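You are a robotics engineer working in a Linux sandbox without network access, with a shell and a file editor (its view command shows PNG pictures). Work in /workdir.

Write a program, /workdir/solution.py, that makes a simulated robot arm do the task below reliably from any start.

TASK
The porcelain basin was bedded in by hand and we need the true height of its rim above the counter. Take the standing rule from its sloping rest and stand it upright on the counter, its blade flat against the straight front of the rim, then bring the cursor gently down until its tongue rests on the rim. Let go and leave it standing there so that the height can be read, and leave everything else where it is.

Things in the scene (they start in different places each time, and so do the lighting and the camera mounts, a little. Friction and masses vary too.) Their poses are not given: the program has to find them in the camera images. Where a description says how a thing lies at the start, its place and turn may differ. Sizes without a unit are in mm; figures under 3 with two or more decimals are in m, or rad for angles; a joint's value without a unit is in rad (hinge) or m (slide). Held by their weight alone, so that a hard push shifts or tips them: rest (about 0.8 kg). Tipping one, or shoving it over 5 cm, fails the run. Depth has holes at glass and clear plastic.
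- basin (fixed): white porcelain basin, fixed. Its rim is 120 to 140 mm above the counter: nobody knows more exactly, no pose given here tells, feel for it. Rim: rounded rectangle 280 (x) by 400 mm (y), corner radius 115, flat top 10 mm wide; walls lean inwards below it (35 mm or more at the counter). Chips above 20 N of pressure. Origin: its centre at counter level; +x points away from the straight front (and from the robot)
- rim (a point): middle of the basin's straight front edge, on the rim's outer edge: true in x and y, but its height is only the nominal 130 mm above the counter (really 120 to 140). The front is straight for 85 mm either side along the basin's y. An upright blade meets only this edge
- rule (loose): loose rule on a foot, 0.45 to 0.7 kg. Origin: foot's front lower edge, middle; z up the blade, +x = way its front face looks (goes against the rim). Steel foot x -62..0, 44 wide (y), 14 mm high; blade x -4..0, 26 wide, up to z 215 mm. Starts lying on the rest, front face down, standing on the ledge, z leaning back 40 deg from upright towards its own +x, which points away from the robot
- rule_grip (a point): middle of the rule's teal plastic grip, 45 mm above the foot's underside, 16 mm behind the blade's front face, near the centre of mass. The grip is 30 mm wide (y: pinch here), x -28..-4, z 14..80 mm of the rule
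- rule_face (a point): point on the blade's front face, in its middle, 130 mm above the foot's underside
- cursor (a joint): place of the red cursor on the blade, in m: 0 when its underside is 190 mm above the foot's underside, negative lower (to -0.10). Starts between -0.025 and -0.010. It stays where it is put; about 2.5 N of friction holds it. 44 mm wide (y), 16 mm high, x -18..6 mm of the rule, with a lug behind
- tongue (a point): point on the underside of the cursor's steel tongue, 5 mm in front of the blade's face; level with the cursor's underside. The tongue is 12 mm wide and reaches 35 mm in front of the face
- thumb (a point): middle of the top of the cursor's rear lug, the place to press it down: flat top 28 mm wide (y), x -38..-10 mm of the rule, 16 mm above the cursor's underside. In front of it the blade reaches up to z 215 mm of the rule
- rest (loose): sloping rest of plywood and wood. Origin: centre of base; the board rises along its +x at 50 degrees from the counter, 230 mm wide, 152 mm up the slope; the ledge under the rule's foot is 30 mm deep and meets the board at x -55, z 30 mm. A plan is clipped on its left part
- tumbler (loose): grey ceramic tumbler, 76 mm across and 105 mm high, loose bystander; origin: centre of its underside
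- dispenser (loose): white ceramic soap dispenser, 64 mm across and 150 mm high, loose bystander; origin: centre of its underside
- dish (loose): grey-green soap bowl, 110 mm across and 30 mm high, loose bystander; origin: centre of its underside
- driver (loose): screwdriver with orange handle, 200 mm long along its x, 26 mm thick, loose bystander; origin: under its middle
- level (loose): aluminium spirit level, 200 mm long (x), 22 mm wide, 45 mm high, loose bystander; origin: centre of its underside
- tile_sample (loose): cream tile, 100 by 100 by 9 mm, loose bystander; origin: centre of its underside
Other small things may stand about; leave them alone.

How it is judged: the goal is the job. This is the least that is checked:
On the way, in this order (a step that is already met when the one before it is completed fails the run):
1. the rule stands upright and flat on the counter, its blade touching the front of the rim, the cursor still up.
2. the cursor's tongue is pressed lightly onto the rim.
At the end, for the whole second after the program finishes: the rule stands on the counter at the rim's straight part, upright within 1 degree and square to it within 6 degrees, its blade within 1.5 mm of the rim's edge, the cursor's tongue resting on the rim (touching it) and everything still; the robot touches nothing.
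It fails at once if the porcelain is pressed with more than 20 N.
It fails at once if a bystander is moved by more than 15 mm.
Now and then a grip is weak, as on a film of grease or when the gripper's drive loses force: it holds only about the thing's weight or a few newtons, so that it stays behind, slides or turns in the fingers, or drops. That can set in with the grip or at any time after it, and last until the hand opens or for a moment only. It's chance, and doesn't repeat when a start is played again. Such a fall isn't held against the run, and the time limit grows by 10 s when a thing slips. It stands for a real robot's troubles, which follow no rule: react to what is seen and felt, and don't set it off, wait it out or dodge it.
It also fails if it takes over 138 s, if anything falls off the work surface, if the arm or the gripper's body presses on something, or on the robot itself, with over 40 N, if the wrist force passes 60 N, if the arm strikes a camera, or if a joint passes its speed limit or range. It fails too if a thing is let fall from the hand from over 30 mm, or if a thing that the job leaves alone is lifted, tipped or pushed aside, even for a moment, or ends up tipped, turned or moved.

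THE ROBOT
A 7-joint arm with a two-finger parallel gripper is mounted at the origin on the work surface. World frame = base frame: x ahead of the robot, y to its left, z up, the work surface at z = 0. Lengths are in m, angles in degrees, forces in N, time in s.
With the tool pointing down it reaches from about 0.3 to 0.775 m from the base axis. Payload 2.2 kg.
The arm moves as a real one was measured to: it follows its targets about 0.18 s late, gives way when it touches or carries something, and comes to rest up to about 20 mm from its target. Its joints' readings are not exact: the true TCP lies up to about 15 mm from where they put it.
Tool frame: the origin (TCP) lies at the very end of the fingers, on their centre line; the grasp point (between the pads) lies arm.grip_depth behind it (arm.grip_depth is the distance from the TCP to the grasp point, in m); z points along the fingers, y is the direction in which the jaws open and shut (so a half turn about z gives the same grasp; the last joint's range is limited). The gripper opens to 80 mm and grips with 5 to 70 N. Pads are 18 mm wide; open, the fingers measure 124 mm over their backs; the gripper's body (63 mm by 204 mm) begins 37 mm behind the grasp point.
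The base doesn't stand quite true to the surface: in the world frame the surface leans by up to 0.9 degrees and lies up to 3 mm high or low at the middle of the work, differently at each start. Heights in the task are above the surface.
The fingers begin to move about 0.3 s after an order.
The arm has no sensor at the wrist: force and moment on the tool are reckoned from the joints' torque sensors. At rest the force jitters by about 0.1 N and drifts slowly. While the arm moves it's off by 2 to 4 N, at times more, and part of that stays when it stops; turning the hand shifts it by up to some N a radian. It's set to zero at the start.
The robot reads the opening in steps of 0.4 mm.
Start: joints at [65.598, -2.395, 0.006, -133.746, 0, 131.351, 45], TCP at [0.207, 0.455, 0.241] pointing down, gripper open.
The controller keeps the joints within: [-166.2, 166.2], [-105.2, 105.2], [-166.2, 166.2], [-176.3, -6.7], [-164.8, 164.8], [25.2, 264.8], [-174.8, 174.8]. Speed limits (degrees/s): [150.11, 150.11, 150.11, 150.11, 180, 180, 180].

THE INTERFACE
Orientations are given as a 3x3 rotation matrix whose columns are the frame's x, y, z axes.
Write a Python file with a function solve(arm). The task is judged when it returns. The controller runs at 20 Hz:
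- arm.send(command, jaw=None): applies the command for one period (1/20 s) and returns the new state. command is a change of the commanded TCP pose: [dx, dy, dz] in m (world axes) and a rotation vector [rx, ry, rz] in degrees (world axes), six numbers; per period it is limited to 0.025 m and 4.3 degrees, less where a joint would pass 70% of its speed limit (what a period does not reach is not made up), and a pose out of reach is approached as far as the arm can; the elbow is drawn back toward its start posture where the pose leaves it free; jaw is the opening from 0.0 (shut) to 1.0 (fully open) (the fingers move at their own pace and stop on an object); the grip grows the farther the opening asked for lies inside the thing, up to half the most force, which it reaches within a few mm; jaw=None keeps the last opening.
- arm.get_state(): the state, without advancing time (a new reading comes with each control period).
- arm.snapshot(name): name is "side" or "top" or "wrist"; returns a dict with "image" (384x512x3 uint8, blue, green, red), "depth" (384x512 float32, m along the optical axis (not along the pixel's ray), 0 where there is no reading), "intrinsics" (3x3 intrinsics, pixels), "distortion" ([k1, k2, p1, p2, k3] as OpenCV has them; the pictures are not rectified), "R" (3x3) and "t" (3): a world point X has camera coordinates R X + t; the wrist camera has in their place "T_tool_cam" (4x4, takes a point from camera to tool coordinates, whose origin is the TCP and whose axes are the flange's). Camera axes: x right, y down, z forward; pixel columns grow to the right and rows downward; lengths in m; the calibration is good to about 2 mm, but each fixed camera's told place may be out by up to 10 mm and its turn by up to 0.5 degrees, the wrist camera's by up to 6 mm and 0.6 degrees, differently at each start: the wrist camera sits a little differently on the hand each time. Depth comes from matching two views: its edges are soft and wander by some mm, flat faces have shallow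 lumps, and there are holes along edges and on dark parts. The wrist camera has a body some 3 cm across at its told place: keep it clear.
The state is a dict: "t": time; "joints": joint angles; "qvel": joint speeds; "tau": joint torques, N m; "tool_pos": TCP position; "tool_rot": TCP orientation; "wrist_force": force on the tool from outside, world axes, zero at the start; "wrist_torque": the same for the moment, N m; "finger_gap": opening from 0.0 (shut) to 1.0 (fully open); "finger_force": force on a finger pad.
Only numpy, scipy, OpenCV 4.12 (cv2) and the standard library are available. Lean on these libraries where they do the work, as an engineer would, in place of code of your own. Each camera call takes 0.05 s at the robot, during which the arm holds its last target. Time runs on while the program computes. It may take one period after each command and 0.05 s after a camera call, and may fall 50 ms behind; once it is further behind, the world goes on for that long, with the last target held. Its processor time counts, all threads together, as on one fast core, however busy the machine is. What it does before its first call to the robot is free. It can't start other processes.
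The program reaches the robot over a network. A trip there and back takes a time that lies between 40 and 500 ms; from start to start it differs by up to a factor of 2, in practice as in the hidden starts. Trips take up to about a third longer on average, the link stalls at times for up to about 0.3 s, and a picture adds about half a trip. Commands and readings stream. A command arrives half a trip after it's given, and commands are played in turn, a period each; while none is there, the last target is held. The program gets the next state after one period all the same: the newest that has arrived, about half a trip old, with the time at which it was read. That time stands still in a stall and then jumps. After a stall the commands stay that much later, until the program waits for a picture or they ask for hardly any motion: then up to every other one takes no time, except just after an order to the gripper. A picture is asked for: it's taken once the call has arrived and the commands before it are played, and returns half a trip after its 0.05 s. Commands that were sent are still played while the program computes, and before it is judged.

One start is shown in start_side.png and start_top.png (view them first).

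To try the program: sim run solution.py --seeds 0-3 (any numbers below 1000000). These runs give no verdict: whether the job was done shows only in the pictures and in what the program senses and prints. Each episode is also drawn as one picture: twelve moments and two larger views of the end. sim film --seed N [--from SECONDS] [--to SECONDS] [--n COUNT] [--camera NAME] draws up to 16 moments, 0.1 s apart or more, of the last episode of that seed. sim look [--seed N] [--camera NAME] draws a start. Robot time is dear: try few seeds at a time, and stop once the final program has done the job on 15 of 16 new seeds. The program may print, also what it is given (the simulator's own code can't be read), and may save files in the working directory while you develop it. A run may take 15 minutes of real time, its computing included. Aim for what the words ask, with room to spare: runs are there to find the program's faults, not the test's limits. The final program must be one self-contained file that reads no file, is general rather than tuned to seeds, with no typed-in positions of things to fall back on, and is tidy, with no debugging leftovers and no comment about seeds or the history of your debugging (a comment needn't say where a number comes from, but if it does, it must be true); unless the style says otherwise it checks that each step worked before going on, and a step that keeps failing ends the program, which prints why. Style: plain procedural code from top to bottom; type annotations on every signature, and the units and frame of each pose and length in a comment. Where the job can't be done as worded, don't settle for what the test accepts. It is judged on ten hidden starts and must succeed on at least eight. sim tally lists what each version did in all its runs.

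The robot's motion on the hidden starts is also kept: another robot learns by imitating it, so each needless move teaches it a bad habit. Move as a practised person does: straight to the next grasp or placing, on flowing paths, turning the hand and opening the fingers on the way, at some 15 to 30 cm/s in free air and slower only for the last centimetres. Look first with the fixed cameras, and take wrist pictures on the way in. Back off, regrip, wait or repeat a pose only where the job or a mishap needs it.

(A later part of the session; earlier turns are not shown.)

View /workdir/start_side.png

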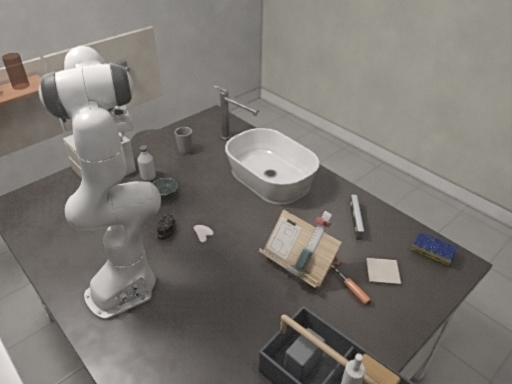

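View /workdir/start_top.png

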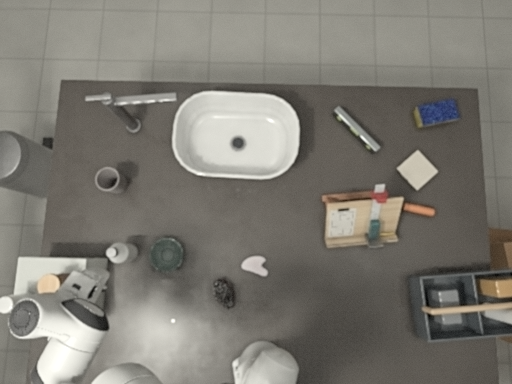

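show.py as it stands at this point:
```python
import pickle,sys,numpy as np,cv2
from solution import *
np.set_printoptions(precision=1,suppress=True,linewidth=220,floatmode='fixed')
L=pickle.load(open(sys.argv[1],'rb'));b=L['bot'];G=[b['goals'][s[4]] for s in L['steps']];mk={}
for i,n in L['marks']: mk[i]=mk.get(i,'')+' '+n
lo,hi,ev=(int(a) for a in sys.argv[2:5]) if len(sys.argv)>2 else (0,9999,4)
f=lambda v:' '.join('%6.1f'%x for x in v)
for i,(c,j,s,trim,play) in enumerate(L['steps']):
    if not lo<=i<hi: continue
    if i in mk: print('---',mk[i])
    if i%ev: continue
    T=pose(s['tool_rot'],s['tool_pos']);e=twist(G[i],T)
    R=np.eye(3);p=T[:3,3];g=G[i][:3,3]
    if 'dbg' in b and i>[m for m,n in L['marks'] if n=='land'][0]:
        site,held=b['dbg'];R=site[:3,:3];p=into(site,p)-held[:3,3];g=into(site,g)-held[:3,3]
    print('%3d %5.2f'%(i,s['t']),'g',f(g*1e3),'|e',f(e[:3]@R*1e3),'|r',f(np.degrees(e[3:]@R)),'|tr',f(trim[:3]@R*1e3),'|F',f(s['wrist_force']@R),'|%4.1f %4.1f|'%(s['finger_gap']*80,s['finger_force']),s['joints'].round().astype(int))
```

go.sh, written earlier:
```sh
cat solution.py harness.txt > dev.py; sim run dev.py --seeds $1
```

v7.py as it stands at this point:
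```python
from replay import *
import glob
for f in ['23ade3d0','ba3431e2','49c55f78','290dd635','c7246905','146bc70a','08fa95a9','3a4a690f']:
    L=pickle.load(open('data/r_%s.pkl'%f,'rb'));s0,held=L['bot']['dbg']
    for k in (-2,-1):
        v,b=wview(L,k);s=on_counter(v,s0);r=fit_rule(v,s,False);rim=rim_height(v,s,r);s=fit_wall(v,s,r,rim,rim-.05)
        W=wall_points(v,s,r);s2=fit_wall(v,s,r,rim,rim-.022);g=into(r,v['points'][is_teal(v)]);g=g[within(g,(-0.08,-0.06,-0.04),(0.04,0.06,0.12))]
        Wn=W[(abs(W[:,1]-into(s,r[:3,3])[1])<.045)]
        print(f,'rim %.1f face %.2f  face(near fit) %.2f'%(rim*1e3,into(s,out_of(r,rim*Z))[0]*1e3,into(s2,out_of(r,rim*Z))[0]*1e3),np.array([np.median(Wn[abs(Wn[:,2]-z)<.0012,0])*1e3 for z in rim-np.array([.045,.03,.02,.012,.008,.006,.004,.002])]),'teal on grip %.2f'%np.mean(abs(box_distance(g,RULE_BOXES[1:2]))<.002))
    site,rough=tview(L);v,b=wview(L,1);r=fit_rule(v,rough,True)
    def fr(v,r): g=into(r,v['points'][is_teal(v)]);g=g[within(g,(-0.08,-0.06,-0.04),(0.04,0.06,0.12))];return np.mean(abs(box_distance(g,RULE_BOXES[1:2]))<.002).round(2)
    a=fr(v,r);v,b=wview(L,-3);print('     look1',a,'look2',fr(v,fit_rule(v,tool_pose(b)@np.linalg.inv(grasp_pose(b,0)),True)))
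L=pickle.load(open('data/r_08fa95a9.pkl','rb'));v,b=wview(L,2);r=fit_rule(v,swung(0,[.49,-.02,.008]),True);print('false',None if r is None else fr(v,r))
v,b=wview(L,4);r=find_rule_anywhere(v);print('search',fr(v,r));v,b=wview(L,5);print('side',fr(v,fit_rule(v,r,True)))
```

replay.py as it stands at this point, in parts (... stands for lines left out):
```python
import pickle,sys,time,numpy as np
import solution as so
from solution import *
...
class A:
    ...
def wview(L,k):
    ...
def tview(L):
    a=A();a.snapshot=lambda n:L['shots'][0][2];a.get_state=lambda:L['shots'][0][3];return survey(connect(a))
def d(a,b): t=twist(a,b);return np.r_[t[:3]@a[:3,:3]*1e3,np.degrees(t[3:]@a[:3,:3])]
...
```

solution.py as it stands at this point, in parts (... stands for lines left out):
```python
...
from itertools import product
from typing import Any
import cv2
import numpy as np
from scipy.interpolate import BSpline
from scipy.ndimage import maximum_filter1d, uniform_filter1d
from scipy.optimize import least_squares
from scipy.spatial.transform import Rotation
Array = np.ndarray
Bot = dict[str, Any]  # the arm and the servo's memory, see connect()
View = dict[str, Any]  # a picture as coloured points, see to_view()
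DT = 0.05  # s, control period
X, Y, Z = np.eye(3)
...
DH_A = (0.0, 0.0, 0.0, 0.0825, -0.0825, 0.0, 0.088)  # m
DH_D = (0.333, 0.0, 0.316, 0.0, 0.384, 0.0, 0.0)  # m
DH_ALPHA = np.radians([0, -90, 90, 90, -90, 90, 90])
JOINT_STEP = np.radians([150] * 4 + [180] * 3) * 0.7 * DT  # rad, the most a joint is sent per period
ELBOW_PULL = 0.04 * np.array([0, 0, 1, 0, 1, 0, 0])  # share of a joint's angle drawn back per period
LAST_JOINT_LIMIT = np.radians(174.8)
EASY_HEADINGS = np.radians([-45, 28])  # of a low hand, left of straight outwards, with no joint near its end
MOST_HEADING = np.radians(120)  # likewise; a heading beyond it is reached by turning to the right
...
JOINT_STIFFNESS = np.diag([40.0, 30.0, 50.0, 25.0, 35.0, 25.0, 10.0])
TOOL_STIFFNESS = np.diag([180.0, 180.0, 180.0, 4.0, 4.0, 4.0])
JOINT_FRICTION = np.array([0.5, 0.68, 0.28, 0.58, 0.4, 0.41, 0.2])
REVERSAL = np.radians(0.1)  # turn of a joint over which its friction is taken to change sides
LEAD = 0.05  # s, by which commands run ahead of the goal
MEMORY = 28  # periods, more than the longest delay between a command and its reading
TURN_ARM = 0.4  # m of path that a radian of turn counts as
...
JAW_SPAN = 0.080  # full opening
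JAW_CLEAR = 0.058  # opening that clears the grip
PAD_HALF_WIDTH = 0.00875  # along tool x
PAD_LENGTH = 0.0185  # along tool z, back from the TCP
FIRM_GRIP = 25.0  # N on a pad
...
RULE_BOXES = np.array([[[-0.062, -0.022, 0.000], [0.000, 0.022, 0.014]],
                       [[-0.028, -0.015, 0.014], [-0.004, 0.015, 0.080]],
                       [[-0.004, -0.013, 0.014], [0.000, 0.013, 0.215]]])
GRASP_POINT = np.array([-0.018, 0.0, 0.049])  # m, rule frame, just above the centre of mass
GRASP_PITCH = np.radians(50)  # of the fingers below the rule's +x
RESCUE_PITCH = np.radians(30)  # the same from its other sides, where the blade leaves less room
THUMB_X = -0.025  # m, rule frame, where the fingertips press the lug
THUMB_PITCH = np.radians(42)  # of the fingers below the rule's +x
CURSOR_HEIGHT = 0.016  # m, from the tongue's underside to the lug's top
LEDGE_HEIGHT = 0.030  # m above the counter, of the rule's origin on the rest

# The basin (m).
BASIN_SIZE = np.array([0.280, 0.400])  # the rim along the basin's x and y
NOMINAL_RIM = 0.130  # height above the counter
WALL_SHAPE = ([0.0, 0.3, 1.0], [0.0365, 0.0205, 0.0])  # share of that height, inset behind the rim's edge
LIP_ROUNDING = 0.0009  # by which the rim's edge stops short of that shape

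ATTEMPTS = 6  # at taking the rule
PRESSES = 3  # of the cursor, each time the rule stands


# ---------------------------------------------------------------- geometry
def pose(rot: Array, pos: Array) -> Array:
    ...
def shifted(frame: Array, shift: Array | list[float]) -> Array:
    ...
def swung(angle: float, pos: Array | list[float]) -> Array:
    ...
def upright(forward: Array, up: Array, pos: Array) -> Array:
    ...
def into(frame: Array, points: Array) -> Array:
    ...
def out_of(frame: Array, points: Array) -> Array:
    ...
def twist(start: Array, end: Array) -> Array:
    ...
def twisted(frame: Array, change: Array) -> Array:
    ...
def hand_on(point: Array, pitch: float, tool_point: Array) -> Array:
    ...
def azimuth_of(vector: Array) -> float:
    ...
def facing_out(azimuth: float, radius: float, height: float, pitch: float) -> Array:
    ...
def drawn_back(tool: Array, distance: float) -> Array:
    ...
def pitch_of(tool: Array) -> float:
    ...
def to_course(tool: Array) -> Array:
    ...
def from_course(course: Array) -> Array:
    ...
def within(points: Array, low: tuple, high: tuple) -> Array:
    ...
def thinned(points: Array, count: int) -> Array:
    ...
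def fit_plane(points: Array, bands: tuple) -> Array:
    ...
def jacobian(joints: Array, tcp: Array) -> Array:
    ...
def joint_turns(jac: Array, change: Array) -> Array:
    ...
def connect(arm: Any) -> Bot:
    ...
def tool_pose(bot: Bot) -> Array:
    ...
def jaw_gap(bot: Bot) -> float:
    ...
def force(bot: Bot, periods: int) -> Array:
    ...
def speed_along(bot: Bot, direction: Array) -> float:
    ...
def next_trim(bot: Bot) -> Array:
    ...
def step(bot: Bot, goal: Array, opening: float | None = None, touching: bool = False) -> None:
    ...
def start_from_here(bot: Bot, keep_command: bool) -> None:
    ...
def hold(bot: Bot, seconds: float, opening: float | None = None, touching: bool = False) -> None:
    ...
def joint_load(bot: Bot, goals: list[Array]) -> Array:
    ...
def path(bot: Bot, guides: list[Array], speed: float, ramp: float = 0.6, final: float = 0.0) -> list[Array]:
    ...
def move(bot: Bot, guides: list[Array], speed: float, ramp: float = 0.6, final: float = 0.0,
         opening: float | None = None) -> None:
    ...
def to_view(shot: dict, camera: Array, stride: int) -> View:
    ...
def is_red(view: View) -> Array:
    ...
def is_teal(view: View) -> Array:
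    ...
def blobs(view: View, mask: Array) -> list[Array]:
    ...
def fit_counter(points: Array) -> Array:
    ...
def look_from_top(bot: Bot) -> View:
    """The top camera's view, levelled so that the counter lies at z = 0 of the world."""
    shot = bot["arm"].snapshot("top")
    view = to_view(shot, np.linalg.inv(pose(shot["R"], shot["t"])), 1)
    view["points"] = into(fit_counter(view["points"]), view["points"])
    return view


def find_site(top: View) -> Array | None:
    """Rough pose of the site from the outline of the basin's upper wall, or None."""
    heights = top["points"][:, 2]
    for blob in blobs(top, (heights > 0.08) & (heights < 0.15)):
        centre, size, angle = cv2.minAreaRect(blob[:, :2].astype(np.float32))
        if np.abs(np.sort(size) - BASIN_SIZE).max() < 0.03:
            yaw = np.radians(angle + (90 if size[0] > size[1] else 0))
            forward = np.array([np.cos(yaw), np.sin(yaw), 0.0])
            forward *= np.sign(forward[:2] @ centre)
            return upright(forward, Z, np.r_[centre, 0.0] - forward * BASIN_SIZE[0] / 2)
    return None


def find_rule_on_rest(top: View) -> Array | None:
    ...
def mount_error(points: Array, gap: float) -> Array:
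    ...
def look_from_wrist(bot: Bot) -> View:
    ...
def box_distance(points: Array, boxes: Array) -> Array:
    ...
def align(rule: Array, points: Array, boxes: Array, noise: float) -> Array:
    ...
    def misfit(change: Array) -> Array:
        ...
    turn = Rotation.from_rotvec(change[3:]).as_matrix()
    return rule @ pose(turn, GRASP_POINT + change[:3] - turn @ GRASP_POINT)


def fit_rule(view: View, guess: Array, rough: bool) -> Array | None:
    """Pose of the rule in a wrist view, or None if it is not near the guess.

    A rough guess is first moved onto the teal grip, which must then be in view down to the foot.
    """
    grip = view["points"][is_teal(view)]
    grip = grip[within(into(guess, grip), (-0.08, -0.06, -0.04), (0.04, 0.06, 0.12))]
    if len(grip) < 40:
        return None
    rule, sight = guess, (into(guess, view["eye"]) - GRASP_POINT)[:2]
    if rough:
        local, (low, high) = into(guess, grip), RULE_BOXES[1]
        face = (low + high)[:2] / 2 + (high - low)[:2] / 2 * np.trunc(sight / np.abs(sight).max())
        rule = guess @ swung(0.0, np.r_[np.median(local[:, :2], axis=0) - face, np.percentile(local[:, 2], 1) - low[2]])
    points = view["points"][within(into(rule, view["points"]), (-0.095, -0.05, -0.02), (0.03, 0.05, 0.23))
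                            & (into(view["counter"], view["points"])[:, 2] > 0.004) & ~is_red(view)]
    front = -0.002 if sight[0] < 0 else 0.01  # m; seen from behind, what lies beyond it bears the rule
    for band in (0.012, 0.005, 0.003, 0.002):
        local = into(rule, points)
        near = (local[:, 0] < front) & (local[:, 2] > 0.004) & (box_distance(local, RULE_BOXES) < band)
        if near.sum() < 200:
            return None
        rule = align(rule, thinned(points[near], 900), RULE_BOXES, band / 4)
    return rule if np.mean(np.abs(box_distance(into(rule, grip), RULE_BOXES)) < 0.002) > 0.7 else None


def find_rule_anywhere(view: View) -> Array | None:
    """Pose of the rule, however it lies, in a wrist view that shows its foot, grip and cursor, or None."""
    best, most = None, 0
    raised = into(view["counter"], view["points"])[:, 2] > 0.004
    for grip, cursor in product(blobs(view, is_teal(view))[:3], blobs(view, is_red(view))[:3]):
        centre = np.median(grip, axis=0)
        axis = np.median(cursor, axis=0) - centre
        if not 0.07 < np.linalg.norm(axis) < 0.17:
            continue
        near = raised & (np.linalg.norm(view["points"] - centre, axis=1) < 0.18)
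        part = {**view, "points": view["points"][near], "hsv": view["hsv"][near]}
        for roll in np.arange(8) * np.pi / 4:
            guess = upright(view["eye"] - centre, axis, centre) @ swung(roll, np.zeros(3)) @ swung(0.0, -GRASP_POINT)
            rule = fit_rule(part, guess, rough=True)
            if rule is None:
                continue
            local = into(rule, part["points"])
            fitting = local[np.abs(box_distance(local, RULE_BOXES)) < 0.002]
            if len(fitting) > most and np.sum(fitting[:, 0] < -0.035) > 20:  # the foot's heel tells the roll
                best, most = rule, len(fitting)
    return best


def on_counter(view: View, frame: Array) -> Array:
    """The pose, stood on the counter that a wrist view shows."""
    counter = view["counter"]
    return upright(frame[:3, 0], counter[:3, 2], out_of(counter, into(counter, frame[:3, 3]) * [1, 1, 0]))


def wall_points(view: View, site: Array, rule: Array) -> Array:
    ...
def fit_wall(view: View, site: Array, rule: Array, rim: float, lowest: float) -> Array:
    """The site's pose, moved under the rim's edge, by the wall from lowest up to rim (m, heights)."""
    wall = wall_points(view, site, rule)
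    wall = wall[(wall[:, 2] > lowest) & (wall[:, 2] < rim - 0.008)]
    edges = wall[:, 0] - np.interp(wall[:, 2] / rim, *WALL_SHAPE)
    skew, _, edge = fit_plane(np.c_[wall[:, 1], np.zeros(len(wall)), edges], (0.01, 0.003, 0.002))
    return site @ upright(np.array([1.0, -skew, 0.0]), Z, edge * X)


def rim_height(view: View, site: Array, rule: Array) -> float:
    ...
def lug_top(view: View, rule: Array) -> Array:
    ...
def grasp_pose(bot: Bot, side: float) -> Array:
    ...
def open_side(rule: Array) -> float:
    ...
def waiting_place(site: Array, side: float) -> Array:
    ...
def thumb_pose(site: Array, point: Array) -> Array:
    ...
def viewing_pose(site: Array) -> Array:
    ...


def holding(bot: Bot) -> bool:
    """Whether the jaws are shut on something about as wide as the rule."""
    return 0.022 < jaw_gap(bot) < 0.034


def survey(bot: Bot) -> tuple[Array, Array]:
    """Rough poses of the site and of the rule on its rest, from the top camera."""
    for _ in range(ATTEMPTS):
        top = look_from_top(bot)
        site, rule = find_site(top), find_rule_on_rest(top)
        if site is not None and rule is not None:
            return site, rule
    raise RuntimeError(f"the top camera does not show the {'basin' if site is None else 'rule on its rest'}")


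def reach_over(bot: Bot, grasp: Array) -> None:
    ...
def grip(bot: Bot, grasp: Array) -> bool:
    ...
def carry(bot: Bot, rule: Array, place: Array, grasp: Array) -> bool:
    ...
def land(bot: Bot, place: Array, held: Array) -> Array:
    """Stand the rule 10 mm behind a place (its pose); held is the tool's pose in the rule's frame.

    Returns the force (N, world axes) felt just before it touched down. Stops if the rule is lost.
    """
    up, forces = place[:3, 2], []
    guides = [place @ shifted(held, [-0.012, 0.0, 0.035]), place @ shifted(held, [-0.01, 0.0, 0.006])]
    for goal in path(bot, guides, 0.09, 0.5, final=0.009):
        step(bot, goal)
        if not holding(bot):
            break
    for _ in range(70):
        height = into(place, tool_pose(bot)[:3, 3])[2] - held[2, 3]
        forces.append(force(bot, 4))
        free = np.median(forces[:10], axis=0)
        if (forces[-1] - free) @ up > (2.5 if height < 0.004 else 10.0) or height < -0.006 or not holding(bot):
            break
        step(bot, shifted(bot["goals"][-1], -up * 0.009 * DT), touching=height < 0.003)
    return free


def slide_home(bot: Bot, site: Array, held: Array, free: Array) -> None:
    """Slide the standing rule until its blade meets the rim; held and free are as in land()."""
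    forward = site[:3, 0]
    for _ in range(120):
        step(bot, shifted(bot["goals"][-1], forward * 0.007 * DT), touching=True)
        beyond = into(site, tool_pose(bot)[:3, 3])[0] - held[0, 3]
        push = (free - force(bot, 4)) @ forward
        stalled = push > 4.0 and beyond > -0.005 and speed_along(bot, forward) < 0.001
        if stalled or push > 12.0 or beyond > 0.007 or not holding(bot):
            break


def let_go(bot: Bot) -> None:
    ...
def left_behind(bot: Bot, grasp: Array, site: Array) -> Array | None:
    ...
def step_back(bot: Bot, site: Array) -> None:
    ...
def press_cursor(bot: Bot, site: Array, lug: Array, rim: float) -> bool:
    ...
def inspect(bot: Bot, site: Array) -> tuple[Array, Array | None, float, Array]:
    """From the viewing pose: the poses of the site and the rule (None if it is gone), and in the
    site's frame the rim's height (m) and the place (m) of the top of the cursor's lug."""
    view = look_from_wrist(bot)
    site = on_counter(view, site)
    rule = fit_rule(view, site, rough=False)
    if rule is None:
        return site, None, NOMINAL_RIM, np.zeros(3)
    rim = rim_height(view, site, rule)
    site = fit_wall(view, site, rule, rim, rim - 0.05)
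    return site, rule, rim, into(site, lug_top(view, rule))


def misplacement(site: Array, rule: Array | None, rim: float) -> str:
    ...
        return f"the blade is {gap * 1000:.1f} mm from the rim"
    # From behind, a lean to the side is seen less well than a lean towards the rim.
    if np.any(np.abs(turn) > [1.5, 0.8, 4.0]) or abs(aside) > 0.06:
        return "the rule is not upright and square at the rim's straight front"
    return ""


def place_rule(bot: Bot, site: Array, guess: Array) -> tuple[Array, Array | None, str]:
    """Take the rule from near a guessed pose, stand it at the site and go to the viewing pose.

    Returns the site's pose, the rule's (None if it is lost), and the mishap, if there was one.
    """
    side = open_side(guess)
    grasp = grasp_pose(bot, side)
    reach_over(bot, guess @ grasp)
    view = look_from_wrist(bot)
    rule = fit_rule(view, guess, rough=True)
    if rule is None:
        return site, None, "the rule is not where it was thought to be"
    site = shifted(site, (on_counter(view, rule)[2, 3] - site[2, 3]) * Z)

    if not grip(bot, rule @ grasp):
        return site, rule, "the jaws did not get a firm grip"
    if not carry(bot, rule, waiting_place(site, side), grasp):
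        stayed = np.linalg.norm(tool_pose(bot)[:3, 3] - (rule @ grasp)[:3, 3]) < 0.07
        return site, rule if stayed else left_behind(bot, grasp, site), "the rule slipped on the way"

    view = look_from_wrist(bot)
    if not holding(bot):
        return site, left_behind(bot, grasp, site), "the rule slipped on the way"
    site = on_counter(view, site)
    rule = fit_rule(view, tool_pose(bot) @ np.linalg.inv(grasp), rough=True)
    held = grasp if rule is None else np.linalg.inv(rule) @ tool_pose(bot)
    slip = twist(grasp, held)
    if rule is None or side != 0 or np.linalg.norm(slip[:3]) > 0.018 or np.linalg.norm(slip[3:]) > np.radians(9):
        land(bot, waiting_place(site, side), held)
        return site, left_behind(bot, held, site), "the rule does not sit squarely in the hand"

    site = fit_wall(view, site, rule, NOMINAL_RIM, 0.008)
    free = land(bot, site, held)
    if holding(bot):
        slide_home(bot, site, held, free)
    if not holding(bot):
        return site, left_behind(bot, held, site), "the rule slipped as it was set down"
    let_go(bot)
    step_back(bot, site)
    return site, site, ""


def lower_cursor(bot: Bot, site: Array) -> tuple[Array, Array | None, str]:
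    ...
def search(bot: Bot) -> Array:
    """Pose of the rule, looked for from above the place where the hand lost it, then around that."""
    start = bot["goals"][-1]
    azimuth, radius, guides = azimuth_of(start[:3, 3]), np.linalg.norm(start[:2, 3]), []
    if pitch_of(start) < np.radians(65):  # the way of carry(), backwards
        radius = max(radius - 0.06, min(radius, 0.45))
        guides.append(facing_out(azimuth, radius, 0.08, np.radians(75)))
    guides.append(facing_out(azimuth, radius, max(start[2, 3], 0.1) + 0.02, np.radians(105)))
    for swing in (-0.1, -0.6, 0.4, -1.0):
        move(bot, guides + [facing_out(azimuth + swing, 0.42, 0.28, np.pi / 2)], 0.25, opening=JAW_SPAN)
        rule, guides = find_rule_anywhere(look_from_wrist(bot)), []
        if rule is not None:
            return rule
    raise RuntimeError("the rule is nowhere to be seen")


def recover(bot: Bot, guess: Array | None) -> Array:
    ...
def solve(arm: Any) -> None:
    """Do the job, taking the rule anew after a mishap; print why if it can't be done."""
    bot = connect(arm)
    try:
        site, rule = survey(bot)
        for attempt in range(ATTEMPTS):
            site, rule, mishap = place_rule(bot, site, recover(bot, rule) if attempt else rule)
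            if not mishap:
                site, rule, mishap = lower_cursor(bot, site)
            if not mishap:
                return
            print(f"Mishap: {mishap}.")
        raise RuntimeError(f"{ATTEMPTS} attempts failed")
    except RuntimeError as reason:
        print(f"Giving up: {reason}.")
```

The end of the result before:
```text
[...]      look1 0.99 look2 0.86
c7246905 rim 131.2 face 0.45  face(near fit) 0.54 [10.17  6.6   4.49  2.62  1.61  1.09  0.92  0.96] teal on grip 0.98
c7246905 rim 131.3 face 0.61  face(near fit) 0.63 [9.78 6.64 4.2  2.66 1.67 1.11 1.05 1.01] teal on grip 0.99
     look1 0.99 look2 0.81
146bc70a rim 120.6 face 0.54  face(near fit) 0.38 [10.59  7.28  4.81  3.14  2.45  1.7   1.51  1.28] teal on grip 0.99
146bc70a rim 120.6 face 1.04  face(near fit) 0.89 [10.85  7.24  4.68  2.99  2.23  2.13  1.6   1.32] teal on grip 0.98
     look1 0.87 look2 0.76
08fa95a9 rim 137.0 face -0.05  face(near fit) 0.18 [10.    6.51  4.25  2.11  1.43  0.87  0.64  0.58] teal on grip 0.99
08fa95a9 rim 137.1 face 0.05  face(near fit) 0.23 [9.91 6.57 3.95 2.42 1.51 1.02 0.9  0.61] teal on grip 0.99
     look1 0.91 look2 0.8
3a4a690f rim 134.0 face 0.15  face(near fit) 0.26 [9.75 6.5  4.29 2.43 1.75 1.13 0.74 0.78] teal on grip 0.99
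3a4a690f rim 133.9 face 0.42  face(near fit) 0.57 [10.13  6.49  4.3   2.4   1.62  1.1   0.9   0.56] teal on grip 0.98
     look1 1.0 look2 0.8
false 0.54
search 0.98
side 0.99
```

```bash
cd /workdir && python3 - <<'E'
s=open('solution.py').read()
def rep(a,b):
    global s
    assert s.count(a)==1,(s.count(a),a)
    s=s.replace(a,b)
rep("([0.0, 0.3, 1.0], [0.0365, 0.0205, 0.0])  # share of that height, inset behind the rim's edge","([0.0, 0.091, 0.140], [0.0, 0.0205, 0.0406])  # depths below the rim, and the wall's insets there")
rep("np.interp(wall[:, 2] / rim, *WALL_SHAPE)","np.interp(rim - wall[:, 2], *WALL_SHAPE)")
rep('''    return rule if np.mean(np.abs(box_distance(into(rule, grip), RULE_BOXES)) < 0.002) > 0.7 else None''',
'''    on_grip = np.abs(box_distance(into(rule, grip), RULE_BOXES[1:2])) < 0.002  # the steel mirrors some teal
    return rule if on_grip.mean() > 0.6 else None''')
open('solution.py','w').write(s)
E
cat > v8.py <<'E'
from replay import *
for f in ['23ade3d0','ba3431e2','49c55f78','290dd635','c7246905','146bc70a','08fa95a9','3a4a690f']:
    L=pickle.load(open('data/r_%s.pkl'%f,'rb'));s0,held=L['bot']['dbg'];F=[]
    for k in (-2,-1):
        v,b=wview(L,k);s=on_counter(v,s0);r=fit_rule(v,s,False);rim=rim_height(v,s,r);s=fit_wall(v,s,r,rim,rim-.05);F.append(into(s,out_of(r,rim*Z))[0]*1e3)
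    a=A();a.snapshot=lambda n:L['shots'][0][2];a.get_state=lambda:L['shots'][0][3];top=look_from_top(connect(a));st=find_site(top)
    P=into(st,top['points']);q=abs(P[:,:2]-[.14,0])-[.025,.085];dd=np.linalg.norm(np.maximum(q,0),axis=1)+np.minimum(q.max(1),0)-.115;R=P[(abs(dd+.005)<.008)&(P[:,2]>.1)&(P[:,2]<.15),2]
    i=[m for m,n in L['marks'] if n in('let_go','release')][-1];tp=L['steps'][i+4][2]['tool_pos']
    v,b=wview(L,-3);r=fit_rule(v,tool_pose(b)@np.linalg.inv(grasp_pose(b,0)),True);o=[]
    for h in (.13,rim): s=fit_wall(v,on_counter(v,s0),r,h,.008);o.append((into(s,tp)-held[:3,3])[0]*1e3)
    W=wall_points(v,s,r)
    print(f,'rim %.1f'%(rim*1e3),'face',np.array(F),'top-rim',(np.percentile(R,[50,75,90])-rim)*1e3,'contact nominal/true rim',np.array(o),'zmax %.0f'%(np.percentile(W[:,2],99)*1e3),np.array([np.median(W[abs(W[:,2]-z)<.002,0])-np.interp(rim-z,*WALL_SHAPE) if (abs(W[:,2]-z)<.002).any() else np.nan for z in np.arange(.01,.09,.01)])*1e3)
E
OMP_NUM_THREADS=1 python3 v8.py
```

```text
23ade3d0 rim 124.0 face [0.59 0.63] top-rim [-5.4  -2.38 -0.33] contact nominal/true rim [-1.89 -3.82] zmax 99 [ 1.09  0.67  0.55  0.12 -0.08 -0.5  -0.84 -1.2 ]
ba3431e2 rim 126.0 face [-0.04  0.31] top-rim [-5.83 -2.6  -0.49] contact nominal/true rim [-1.1  -2.29] zmax 107 [ 1.6   1.26  0.91  0.31  0.08 -0.33 -0.62 -1.24]
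49c55f78 rim 131.8 face [0.52 0.53] top-rim [-6.45 -2.88 -0.24] contact nominal/true rim [-2.36 -1.84] zmax 105 [ 1.48  1.28  0.9   0.84  0.42 -0.15 -0.36 -0.79]
290dd635 rim 121.7 face [0.63 0.76] top-rim [-7.05 -3.22 -0.89] contact nominal/true rim [-1.58 -4.42] zmax 94 [ 0.97  0.46  0.57  0.25 -0.33 -0.61 -1.19 -2.2 ]
c7246905 rim 131.3 face [0.51 0.68] top-rim [-5.89 -2.53 -0.22] contact nominal/true rim [-3.75 -3.26] zmax 93 [ 1.39  0.5   0.43  0.2  -0.18 -0.81 -0.9  -1.01]
146bc70a rim 120.6 face [0.05 0.56] top-rim [-5.61 -2.08 -0.1 ] contact nominal/true rim [ 0.2  -3.34] zmax 79 [ 0.58  0.39 -0.31 -0.21 -1.   -1.54   nan -1.93]
08fa95a9 rim 137.1 face [0.27 0.37] top-rim [-6.42 -2.79 -0.43] contact nominal/true rim [-5.98 -4.13] zmax 121 [ 2.19  1.45  1.34  0.74  0.1  -0.11 -0.41 -0.88]
3a4a690f rim 133.9 face [0.33 0.61] top-rim [-6.54 -2.78 -0.84] contact nominal/true rim [-3.41 -2.08] zmax 101 [ 1.53  0.74  0.47  0.12 -0.3  -0.67 -0.9  -1.05]
```

```bash
cd /workdir && python3 - <<'E'
s=open('solution.py').read()
def rep(a,b):
    global s
    assert s.count(a)==1,(s.count(a),a)
    s=s.replace(a,b)
rep("([0.0, 0.091, 0.140], [0.0, 0.0205, 0.0406])  # depths below the rim, and the wall's insets there","([0.0, 0.05, 0.09, 0.14], [0.0, 0.0115, 0.0222, 0.0435])  # depths below the rim, the wall's insets")
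rep("LIP_ROUNDING = 0.0009","LIP_ROUNDING = 0.0007")
rep("NOMINAL_RIM = 0.130  # height above the counter\n","")
rep('''def find_site(top: View) -> Array | None:
    """Rough pose of the site from the outline of the basin's upper wall, or None."""''','''def find_basin(top: View) -> tuple[Array, float] | None:
    """Rough pose of the site and height of the rim (m), from the basin's upper wall; or None."""''')
rep("np.r_[centre, 0.0] - forward * BASIN_SIZE[0] / 2)","np.r_[centre, 0.0] - forward * BASIN_SIZE[0] / 2), np.percentile(blob[:, 2], 96)")
rep('''            return upright(forward, Z, np.r_[centre, 0.0] - forward * BASIN_SIZE[0] / 2), np.percentile(blob[:, 2], 96)''','''            site = upright(forward, Z, np.r_[centre, 0.0] - forward * BASIN_SIZE[0] / 2)
            return site, float(np.percentile(blob[:, 2], 96))''')
rep('''def survey(bot: Bot) -> tuple[Array, Array]:
    """Rough poses of the site and of the rule on its rest, from the top camera."""''','''def survey(bot: Bot) -> tuple[Array, float, Array]:
    """From the top camera, roughly: the site's pose, the rim's height (m) and the rule's pose."""''')
rep('''        site, rule = find_site(top), find_rule_on_rest(top)
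        if site is not None and rule is not None:
            return site, rule''','''        basin, rule = find_basin(top), find_rule_on_rest(top)
        if basin is not None and rule is not None:
            return *basin, rule''')
rep("'basin' if site is None","'basin' if basin is None")
rep("def place_rule(bot: Bot, site: Array, guess: Array)","def place_rule(bot: Bot, site: Array, rim: float, guess: Array)")
rep('''    Returns the site's pose, the rule's (None if it is lost), and the mishap, if there was one.''','''    rim is the rim's height (m). Returns the site's pose, the rule's (None if it is lost), and the
    mishap, if there was one.''')
rep("fit_wall(view, site, rule, NOMINAL_RIM, 0.008)","fit_wall(view, site, rule, rim, 0.008)")
rep("return site, None, NOMINAL_RIM, np.zeros(3)","return site, None, 0.0, np.zeros(3)")
rep("site, rule = survey(bot)","site, rim, rule = survey(bot)")
rep("place_rule(bot, site, recover","place_rule(bot, site, rim, recover")
rep("beyond > -0.005","beyond > -0.0045")
open('solution.py','w').write(s)
s=open('v8.py').read().replace("st=find_site(top)","st,rr=find_basin(top)").replace("(np.percentile(R,[50,75,90])-rim)*1e3","round((rr-rim)*1e3,2)")
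open('v8.py','w').write(s)
s=open('replay.py').read().replace("return survey(connect(a))","return survey(connect(a))[::2]")
open('replay.py','w').write(s)
E
OMP_NUM_THREADS=1 python3 v8.py
```

```text
23ade3d0 rim 124.0 face [0.72 0.76] top-rim 0.03 contact nominal/true rim [-0.16 -2.2 ] zmax 99 [ 0.19 -0.1  -0.11  0.02  0.06  0.08  0.1  -0.08]
ba3431e2 rim 126.0 face [0.09 0.44] top-rim -0.0 contact nominal/true rim [ 0.48 -0.8 ] zmax 107 [ 0.37  0.27 -0.01  0.01  0.04  0.01  0.11 -0.28]
49c55f78 rim 131.8 face [0.65 0.66] top-rim 0.33 contact nominal/true rim [-0.88 -0.32] zmax 105 [ 0.15  0.14 -0.06  0.03  0.12 -0.02  0.19  0.15]
290dd635 rim 121.7 face [0.76 0.89] top-rim -0.1 contact nominal/true rim [ 0.19 -2.75] zmax 94 [ 0.07 -0.16  0.1   0.18  0.05  0.17  0.01 -0.91]
c7246905 rim 131.3 face [0.64 0.81] top-rim 0.31 contact nominal/true rim [-1.57 -1.06] zmax 93 [ 0.56 -0.16  0.06 -0.06 -0.02 -0.22 -0.03  0.29]
146bc70a rim 120.6 face [0.18 0.69] top-rim 1.07 contact nominal/true rim [ 2.45 -1.24] zmax 79 [ 0.09  0.12 -0.42  0.18 -0.23 -0.35   nan  0.12]
08fa95a9 rim 137.1 face [0.4  0.51] top-rim 0.03 contact nominal/true rim [-4.8  -2.57] zmax 121 [ 1.03  0.37  0.33 -0.1  -0.21 -0.11 -0.07 -0.08]
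3a4a690f rim 133.9 face [0.46 0.74] top-rim 0.27 contact nominal/true rim [-1.52 -0.14] zmax 101 [ 0.71  0.13  0.01 -0.16 -0.16 -0.13  0.03  0.26]
```

```bash
cd /workdir && sh go.sh 8 "('carry',10,10,30.3)"; sh go.sh 9 "('carry',17,10,30.3)"; sim tally | tail -5
```

```text
seed 8: ran (55.5 s, 0.83 s of it while the program computed)
  peaks (forces smoothed over 0.04 s; joint_speed as a share of its limit): {'wrist_N': 12.25, 'joint_speed': 0.44}
  printed:
    Mishap: the rule slipped on the way.
    26.1 search [ 0.42 -0.3   0.04] x [ 0.72 -0.3  -0.63] z [ 0.59 -0.22  0.78]
    42.0 land held [-3.7  -2.03 -3.53 -0.5  -0.2  -0.75] lag 14.3
    44.2 home [ 0.61  0.28 -1.25] [-4.15 -0.29  9.19]
    47.5 insp [-0.04 -6.15 -0.75 -1.39 -0.12  0.02] face -0.30 rim 129.2 tongue 33.92
    53.9 insp [ 1.03 -2.72 -0.73 -0.12 -0.09 -0.55] face 0.82 rim 129.5 tongue 0.09
    The rule stands at the rim and its cursor is down, at about 129 mm.
    data/r_d4b9784e.pkl
seed 8 drawn, picture: /workdir/pics/film_21_8.png
1 run
seed 9: ran (57.89 s, 1.01 s of it while the program computed)
  peaks (forces smoothed over 0.04 s; joint_speed as a share of its limit): {'wrist_N': 8.84, 'joint_speed': 0.59}
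  printed:
    Mishap: the rule slipped on the way.
    14.5 search [ 0.39 -0.04  0.03] x [-0.65 -0.76 -0.  ] z [ 0.76 -0.65  0.02]
    30.5 land held [ -6.53   0.27 -10.82 -68.85 -15.89 -57.15] lag 12.9
    30.5 left_behind [0.45 0.03 0.01] x [ 0.53 -0.85  0.  ] z [0. 0. 1.]
    Mishap: the rule does not sit squarely in the hand.
    45.4 land held [-3.99  1.43  4.48  2.81  0.21  0.51] lag 12.6
    47.3 home [-1.    1.13 -1.19] [-4.01  0.32  7.23]
    50.3 insp [ 0.48  4.19 -0.63 -0.15 -0.09  0.23] face 0.26 rim 134.0 tongue 40.81
    56.3 insp [ 0.71  4.02 -0.68 -0.13 -0.    0.06] face 0.71 rim 134.0 tongue 0.16
    The rule stands at the rim and its cursor is down, at about 134 mm.
    data/r_0d417fa0.pkl
seed 9 drawn, picture: /workdir/pics/film_22_9.png
1 run
version 7, dev.py: 1 runs, on seeds 6; peak wrist force 18 N, highest fall 61 mm, largest shift of a thing to be left alone 1 mm
version 8, dev.py: 1 runs, on seeds 7; peak wrist force 9 N, highest fall 1 mm, largest shift of a thing to be left alone 0 mm
version 9, dev.py: 1 runs, on seeds 8; peak wrist force 12 N, highest fall 55 mm, largest shift of a thing to be left alone 2 mm
version 10, dev.py: 1 runs, on seeds 9; peak wrist force 9 N, highest fall 67 mm, largest shift of a thing to be left alone 8 mm
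The program as it stands hasn't run.
```

```bash
cd /workdir && cat > allshots.py <<'E'
import pickle,numpy as np,cv2,sys
L=pickle.load(open(sys.argv[1],'rb'));im=[p['image'] for n,_,p,_ in L['shots'] if n=='wrist'];print(len(im),L['marks'])
im+=[im[0]*0]*(-len(im)%4);cv2.imwrite('pics/a.png',cv2.resize(np.vstack([np.hstack(im[i:i+4]) for i in range(0,len(im),4)]),None,fx=.75,fy=.75))
E
python3 allshots.py data/r_d4b9784e.pkl; python3 show.py data/r_d4b9784e.pkl 600 760 4 | cut -c1-150
```

View /workdir/pics/a.png

```text
9 [(0, 'reach_over'), (87, 'grip'), (149, 'carry'), (192, 'left_behind'), (192, 'recover'), (207, 'let_go'), (218, 'search'), (425, 'reach_over'), (465, 'grip'), (549, 'carry'), (628, 'land'), (696, 'slide_home'), (739, 'let_go'), (750, 'step_back'), (782, 'inspect'), (785, 'press_cursor'), (893, 'inspect')]
600 36.44 g  479.2  125.9   99.6 |e  -12.8 -113.5   33.3 |r   -0.8    7.2  -14.0 |tr    2.7   -3.6    4.4 |F    4.2    1.7   -6.8 |29.8 35.0| [ -12   
604 36.62 g  504.6  138.5   96.4 |e  -41.7  -93.0   27.0 |r   -2.2   12.0  -10.4 |tr    2.8   -3.7    4.4 |F    6.2    3.3   -5.9 |29.8 35.0| [  -9   
608 36.84 g  526.9  139.8   97.5 |e  -65.6  -56.4   12.8 |r   -3.7   16.6   -3.5 |tr    2.9   -3.6    4.4 |F    5.4    2.6   -6.5 |29.8 35.0| [  -5   
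612 36.94 g  540.8  141.8   99.3 |e  -79.5  -41.1    4.1 |r   -4.7   22.0    1.5 |tr    3.1   -3.6    4.5 |F    5.1    2.5   -6.3 |29.8 35.0| [  -3   
616 37.26 g  545.8  147.4  100.3 |e  -62.2   -9.3  -11.1 |r   -4.4   21.1    8.3 |tr    3.3   -3.6    4.6 |F    4.7    5.2   -6.4 |29.8 35.0| [   4   
620 37.42 g  545.6  152.3  100.5 |e  -36.5  -16.5  -12.1 |r   -3.7   19.3    8.0 |tr    3.5   -3.7    4.9 |F    6.3    2.8   -5.5 |29.8 35.0| [  11   
624 37.63 g  545.4  153.2  100.5 |e  -17.3  -20.1  -13.2 |r   -2.9   13.4    5.5 |tr    3.4   -3.5    5.4 |F    5.3    3.2   -6.2 |29.8 35.0| [  24   
---  land
628 38.70 g  540.6  153.5   86.8 |e    0.1   -0.1    0.3 |r    0.0   -0.0    0.0 |tr    8.1   -3.1   20.3 |F    4.9    3.3   -5.2 |29.8 35.0| [  40   
632 38.88 g  -45.9    2.4   30.8 |e   -3.1    0.1    0.0 |r   -0.1    0.3   -0.0 |tr    8.2   -3.5   20.1 |F    4.7    3.0   -5.3 |29.8 35.0| [  40   
636 39.00 g  -34.4    1.6   30.8 |e  -14.7    0.9   -0.0 |r   -0.4    1.3   -0.1 |tr    8.2   -3.4   20.0 |F    4.8    3.0   -5.2 |29.8 35.0| [  40   
640 39.32 g  -20.1    0.6   26.2 |e  -28.9    1.3    4.6 |r   -0.7    2.5   -0.2 |tr    8.2   -3.4   19.9 |F    4.8    3.5   -4.8 |29.8 35.0| [  40   
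644 39.50 g  -11.5    0.1   14.4 |e  -36.4   -0.0   15.8 |r   -0.8    3.2   -0.3 |tr    8.2   -3.0   20.0 |F    3.4    2.6   -5.2 |29.8 35.0| [  39   
648 39.68 g  -10.1    0.0    7.1 |e  -28.6   -0.8   26.7 |r   -0.4    2.6   -0.3 |tr    8.3   -2.4   20.1 |F    3.7    2.6   -4.3 |29.8 35.0| [  37   
652 39.80 g  -10.0    0.0    5.1 |e  -20.3   -1.6   30.1 |r   -0.1    1.9   -0.4 |tr    8.3   -2.2   19.7 |F    3.8    2.4   -4.6 |29.8 35.0| [  36   
656 40.10 g  -10.0    0.0    3.3 |e   -4.5   -3.5   18.1 |r    0.2    0.6   -0.5 |tr    8.2   -2.0   19.3 |F    4.1    1.7   -4.7 |29.8 35.0| [  33   
660 40.29 g  -10.0    0.0    1.5 |e   -2.7   -2.7    8.4 |r    0.1    0.6   -0.2 |tr    8.2   -1.7   19.3 |F    4.7    2.1   -6.0 |29.8 35.0| [  32   
664 40.51 g  -10.0    0.0   -0.3 |e   -1.8   -0.7    7.6 |r    0.2    0.5    0.0 |tr    8.8   -1.4   19.5 |F    4.1    3.2   -4.9 |29.8 35.0| [  32   
668 40.73 g  -10.0    0.0   -2.1 |e   -1.4   -0.3    9.0 |r    0.3    0.5    0.2 |tr    9.2   -1.5   19.4 |F    4.4    2.9   -5.1 |29.8 35.0| [  31   
672 40.90 g  -10.0    0.0   -3.9 |e   -1.7   -0.4    9.3 |r    0.4    0.5    0.2 |tr    9.5   -1.6   18.7 |F    4.9    2.7   -3.4 |29.8 35.0| [  31   
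676 41.12 g  -10.0    0.0   -5.7 |e   -1.6   -0.1    8.9 |r    0.4    0.4    0.2 |tr    9.6   -1.6   18.2 |F    3.8    3.1   -4.2 |29.8 35.0| [  30   
680 41.31 g  -10.0    0.0   -7.5 |e   -1.0   -0.2    9.3 |r    0.4    0.2   -0.0 |tr    9.7   -1.6   18.1 |F    5.0    2.9   -6.0 |29.8 35.0| [  30   
684 41.49 g  -10.0    0.0   -9.3 |e   -0.8   -0.2    9.2 |r    0.4    0.1   -0.4 |tr    9.7   -1.6   18.1 |F    4.4    2.5   -5.5 |29.8 35.0| [  30   
688 41.70 g  -10.0    0.0  -11.1 |e   -0.2    0.2    9.7 |r    0.3   -0.2   -0.5 |tr    9.7   -1.6   18.1 |F    3.1    3.5   -2.8 |29.8 35.0| [  30   
692 41.91 g  -10.0    0.0  -12.9 |e    0.4    0.5   11.5 |r    0.3   -0.3   -0.5 |tr    9.7   -1.6   18.1 |F    3.1    3.0   -2.6 |29.8 35.0| [  30   
---  slide_home
696 42.07 g   -9.7    0.0  -14.2 |e    0.5    0.5   12.9 |r    0.3   -0.5   -0.5 |tr    9.7   -1.6   18.1 |F    3.4    2.6   -1.2 |29.8 35.0| [  30   
700 42.32 g   -8.3    0.0  -14.2 |e   -0.2    0.2   12.9 |r    0.4   -0.6   -0.4 |tr    9.7   -1.6   18.1 |F    3.2    2.2    0.0 |29.8 35.0| [  30   
704 42.52 g   -6.9    0.0  -14.2 |e   -1.2    0.2   12.9 |r    0.4   -0.8   -0.4 |tr    9.7   -1.6   18.1 |F    3.4    1.8    1.3 |29.8 35.0| [  29   
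708 42.70 g   -5.5    0.0  -14.2 |e   -2.2    0.2   13.0 |r    0.4   -0.9   -0.3 |tr    9.7   -1.6   18.1 |F    4.1    2.3    2.5 |29.8 35.0| [  29   
712 42.77 g   -4.1    0.0  -14.2 |e   -3.4    0.2   13.0 |r    0.4   -0.9   -0.3 |tr    9.7   -1.6   18.1 |F    3.7    2.8    2.5 |29.8 35.0| [  29   
716 43.09 g   -2.7    0.0  -14.2 |e   -2.4    0.2   13.1 |r    0.4   -1.1   -0.1 |tr    9.7   -1.6   18.1 |F    3.3    2.3    1.2 |29.8 35.0| [  29   
720 43.23 g   -1.3    0.0  -14.2 |e   -2.6    0.3   13.1 |r    0.4   -1.1   -0.1 |tr    9.7   -1.6   18.1 |F    3.6    2.4    1.9 |29.8 35.0| [  29   
724 43.52 g    0.1    0.0  -14.2 |e   -2.2    0.3   13.0 |r    0.4   -1.1    0.0 |tr    9.7   -1.6   18.1 |F    3.0    2.6    1.2 |29.8 35.0| [  28   
728 43.73 g    1.5    0.0  -14.2 |e   -2.1    0.3   13.0 |r    0.3   -1.1    0.1 |tr    9.7   -1.6   18.1 |F    3.3    3.0    1.6 |29.8 35.0| [  28   
732 43.91 g    2.9   -0.0  -14.2 |e   -2.4    0.3   13.0 |r    0.4   -1.1    0.1 |tr    9.7   -1.6   18.1 |F    1.8    2.3    3.1 |29.8 35.0| [  28   
736 44.09 g    4.3   -0.0  -14.2 |e   -3.8    0.3   13.0 |r    0.4   -1.1    0.1 |tr    9.7   -1.6   18.1 |F    0.6    2.2    4.9 |29.8 35.0| [  28   
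---  let_go
740 44.32 g    5.0   -0.0  -14.2 |e   -4.4    0.3   13.0 |r    0.4   -1.1    0.1 |tr    9.7   -1.6   18.1 |F   -1.1    2.8    5.5 |29.8 35.0| [  28   
744 44.52 g    0.7    0.3   -1.3 |e    0.1    0.0    0.0 |r   -0.0   -0.0    0.0 |tr    9.7   -1.6   18.1 |F   -2.5    2.9    6.3 |29.8 35.0| [  28   
748 44.73 g    0.7    0.3   -1.3 |e    0.1    0.0    0.0 |r   -0.0   -0.0    0.0 |tr    9.7   -1.6   18.1 |F   -3.6    2.6    8.0 |29.8 35.0| [  28   
---  step_back
752 44.92 g   -0.6    0.3   -0.5 |e    1.4    0.0   -0.7 |r   -0.0   -0.0    0.1 |tr    9.7   -1.6   18.1 |F   -5.2    2.5    9.1 |29.8 35.0| [  28   
756 45.12 g  -13.1    0.3    7.8 |e   14.1    0.0   -8.9 |r   -0.0    0.1    0.1 |tr    9.6   -1.6   18.1 |F    3.1    2.5    0.7 |30.5  0.0| [  28
```

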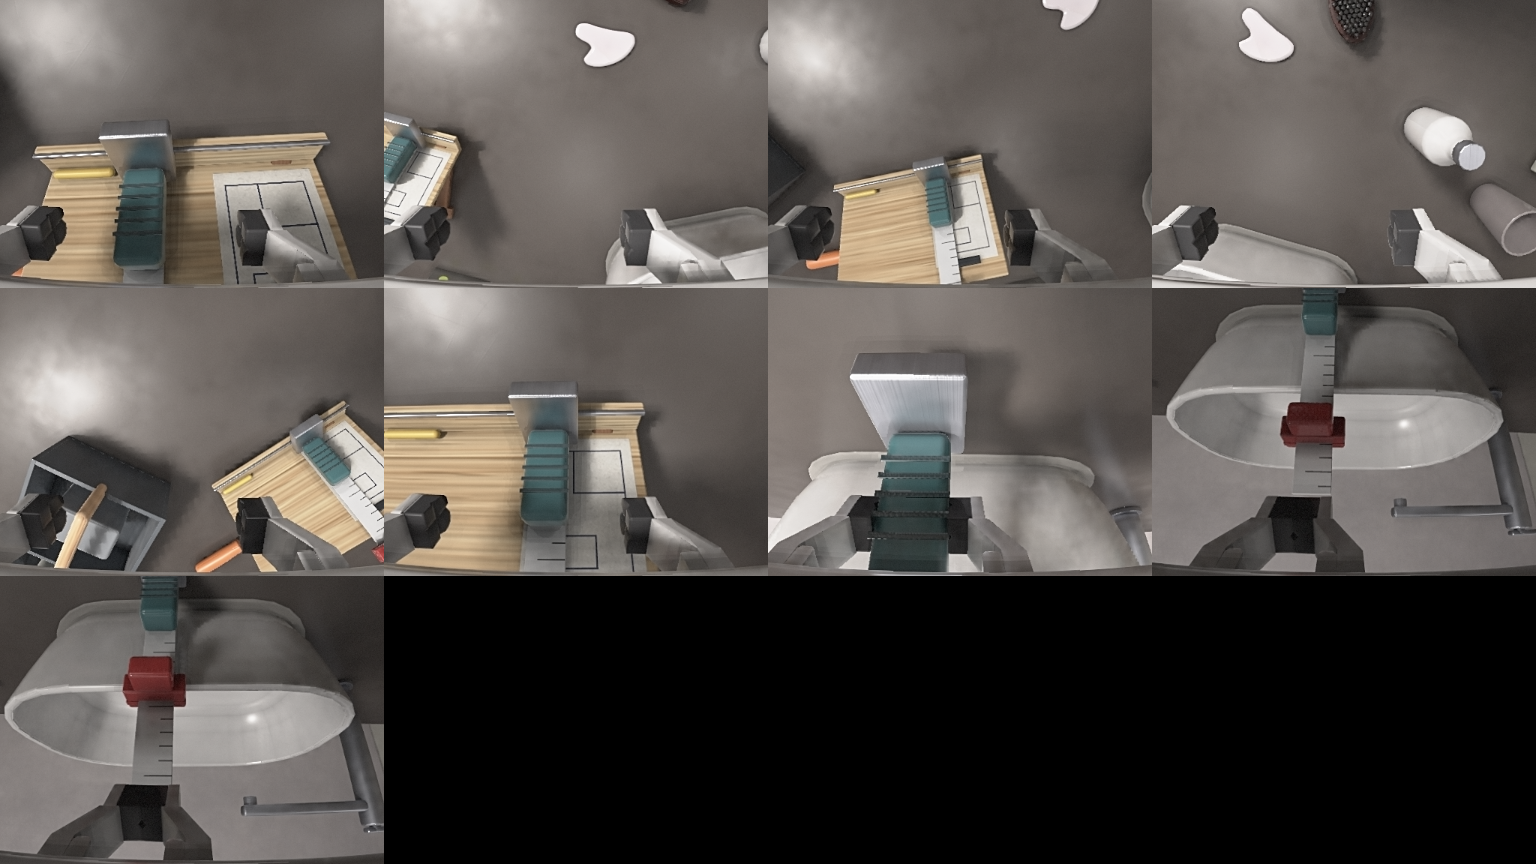

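```bash
cd /workdir && python3 - <<'E'
s=open('solution.py').read()
def rep(a,b):
    global s
    assert s.count(a)==1,(s.count(a),a)
    s=s.replace(a,b)
i=s.index('def find_rule_anywhere');j=s.index('def on_counter')
s=s[:i]+'''def find_rule_anywhere(view: View) -> Array | None:
    """Pose of the rule, however it lies, in a wrist view that shows its foot and grip, or None."""
    best, most = None, 0
    raised = into(view["counter"], view["points"])[:, 2] > 0.004
    for grip in blobs(view, is_teal(view) & raised)[:3]:
        centre = np.median(grip, axis=0)
        variances, axes = np.linalg.eigh(np.cov(grip.T))
        if not 0.01 < np.sqrt(variances[2]) < 0.03:
            continue
        near = raised & (np.linalg.norm(view["points"] - centre, axis=1) < 0.18)
        part = {**view, "points": view["points"][near], "hsv": view["hsv"][near]}
        for axis, roll in product((axes[:, 2], -axes[:, 2]), np.arange(8) * np.pi / 4):
            guess = upright(view["eye"] - centre, axis, centre) @ swung(roll, np.zeros(3)) @ swung(0.0, -GRASP_POINT)
            rule = fit_rule(part, guess, rough=True)
            if rule is None:
                continue
            local = into(rule, part["points"])
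            fitting = local[np.abs(box_distance(local, RULE_BOXES)) < 0.002]
            if len(fitting) > most and np.sum(fitting[:, 0] < -0.035) > 20:  # the foot's heel tells the roll
                best, most = rule, len(fitting)
    return best


'''+s[j:]
rep('''    A rough guess is first moved onto the teal grip, which must then be in view down to the foot.
''','''    The guess is first moved sideways onto the teal grip; a rough one is moved onto it in all
    directions, for which the grip must be in view down to the foot.
''')
rep('''    rule, sight = guess, (into(guess, view["eye"]) - GRASP_POINT)[:2]
    if rough:
        local, (low, high) = into(guess, grip), RULE_BOXES[1]
        face = (low + high)[:2] / 2 + (high - low)[:2] / 2 * np.trunc(sight / np.abs(sight).max())
        rule = guess @ swung(0.0, np.r_[np.median(local[:, :2], axis=0) - face, np.percentile(local[:, 2], 1) - low[2]])
''','''    local, (low, high) = into(guess, grip), RULE_BOXES[1]
    sight = (into(guess, view["eye"]) - GRASP_POINT)[:2]
    face = (low + high)[:2] / 2 + (high - low)[:2] / 2 * np.trunc(sight / np.abs(sight).max())  # the one in view
    shift = np.r_[np.median(local[:, :2], axis=0) - face, np.percentile(local[:, 2], 1) - low[2]]
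    rule = guess @ swung(0.0, shift if rough else shift * Y)
''')
rep("for swing in (-0.1, -0.6, 0.4, -1.0):","for swing in (-0.25, -0.7, 0.25):")
rep("facing_out(azimuth + swing, 0.42, 0.28, np.pi / 2)","facing_out(azimuth + swing, 0.43, 0.28, np.pi / 2)")
rep('''    guides = [place @ shifted(held, [-0.012, 0.0, 0.035]), place @ shifted(held, [-0.01, 0.0, 0.006])]
''','''    leaning = twisted(held, np.radians(0.5) * np.r_[0, 0, 0, Y])  # the wrist gives way backwards on landing
    guides = [place @ shifted(leaning, [-0.012, 0.0, 0.035]), place @ shifted(leaning, [-0.01, 0.0, 0.006])]
''')
open('solution.py','w').write(s)
E
cat > v9.py <<'E'
from replay import *
for f in ['23ade3d0','ba3431e2','49c55f78','290dd635','c7246905','146bc70a','08fa95a9','3a4a690f','d4b9784e','0d417fa0']:
    L=pickle.load(open('data/r_%s.pkl'%f,'rb'));s0,held=L['bot']['dbg'];o=[]
    for k in (-2,-1):
        v,b=wview(L,k);s=on_counter(v,s0);r=fit_rule(v,s,False);rim=rim_height(v,s,r);s=fit_wall(v,s,r,rim,rim-.05);o+=[d(s,r)[[1,3,4,5]],round(into(s,out_of(r,rim*Z))[0]*1e3,2)];s0=s
    print(f,*o)
for f,ks in (('146bc70a',[2]),('08fa95a9',[2,3,4,5,7]),('d4b9784e',[1,2,3,4,5,6]),('0d417fa0',[2,3,5])):
    L=pickle.load(open('data/r_%s.pkl'%f,'rb'))
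    for k in ks:
        v,b=wview(L,k);t=time.time();r=find_rule_anywhere(v);print(f,k,None if r is None else (r[:3,3],r[:3,0],r[:3,2]),round(time.time()-t,1))
E
OMP_NUM_THREADS=1 python3 v9.py
```

```text
23ade3d0 [-0.47 -0.23 -0.06  0.56] 0.72 [ 1.06  0.07 -0.02  0.35] 0.76
ba3431e2 [ 1.93 -0.47 -0.1   0.04] 0.09 [ 0.44 -0.17  0.    0.57] 0.44
49c55f78 [-4.1  -0.88 -0.05  0.15] 0.65 [-3.73 -0.06 -0.01  0.32] 0.68
290dd635 [-0.25 -1.25 -0.19  0.23] 0.75 [ 1.47  0.14 -0.04  0.92] 0.89
c7246905 [-3.25  0.48 -0.09 -0.89] 0.64 [-8.93 -0.98  0.04 -0.  ] 0.83
146bc70a [-4.76 -0.88 -0.09 -0.73] 0.18 [-6.01 -1.06 -0.06 -0.37] 0.68
08fa95a9 [-0.58 -0.16 -0.2   0.07] 0.4 [ 2.19  0.37 -0.1  -0.52] 0.52
3a4a690f [ 0.7  -0.68 -0.17  0.98] 0.46 [ 4.27 -0.04 -0.1  -0.07] 0.72
d4b9784e [-6.15 -1.39 -0.12  0.02] -0.3 [-5.61 -0.14 -0.09 -0.08] 0.79
0d417fa0 [ 4.34 -0.03 -0.11  0.26] 0.25 [ 4.02 -0.13 -0.    0.06] 0.71
146bc70a 2 (array([ 0.43, -0.05,  0.  ]), array([ 0.23,  0.02, -0.97]), array([0.97, 0.03, 0.23])) 1.7
08fa95a9 2 (array([ 0.4 , -0.05,  0.03]), array([ 0.23, -0.97,  0.02]), array([0.97, 0.23, 0.02])) 3.5
08fa95a9 3 (array([ 0.4 , -0.04,  0.03]), array([ 0.23, -0.97, -0.  ]), array([0.97, 0.23, 0.01])) 3.2
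08fa95a9 4 (array([ 0.4 , -0.05,  0.03]), array([ 0.22, -0.98,  0.01]), array([0.98, 0.22, 0.01])) 1.6
08fa95a9 5 (array([ 0.4 , -0.05,  0.02]), array([ 0.17, -0.98,  0.02]), array([0.98, 0.17, 0.02])) 3.3
08fa95a9 7 None 0.0
d4b9784e 1 (array([ 0.39, -0.36,  0.04]), array([ 0.72, -0.29, -0.62]), array([ 0.59, -0.21,  0.78])) 3.7
d4b9784e 2 (array([ 0.42, -0.29,  0.04]), array([ 0.73, -0.28, -0.63]), array([ 0.58, -0.24,  0.78])) 2.7
d4b9784e 3 (array([ 0.42, -0.29,  0.04]), array([ 0.72, -0.3 , -0.62]), array([ 0.59, -0.21,  0.78])) 2.9
d4b9784e 4 None 0.0
d4b9784e 5 (array([ 0.42, -0.3 ,  0.04]), array([ 0.72, -0.31, -0.63]), array([ 0.59, -0.22,  0.78])) 3.0
d4b9784e 6 (array([ 0.42, -0.29,  0.04]), array([ 0.72, -0.3 , -0.62]), array([ 0.58, -0.22,  0.78])) 4.1
0d417fa0 2 (array([ 0.39, -0.04,  0.03]), array([-0.65, -0.76, -0.  ]), array([ 0.76, -0.65,  0.02])) 1.9
0d417fa0 3 (array([ 0.39, -0.04,  0.02]), array([-0.63, -0.77,  0.02]), array([ 0.77, -0.63,  0.02])) 3.6
0d417fa0 5 None 0.0
```

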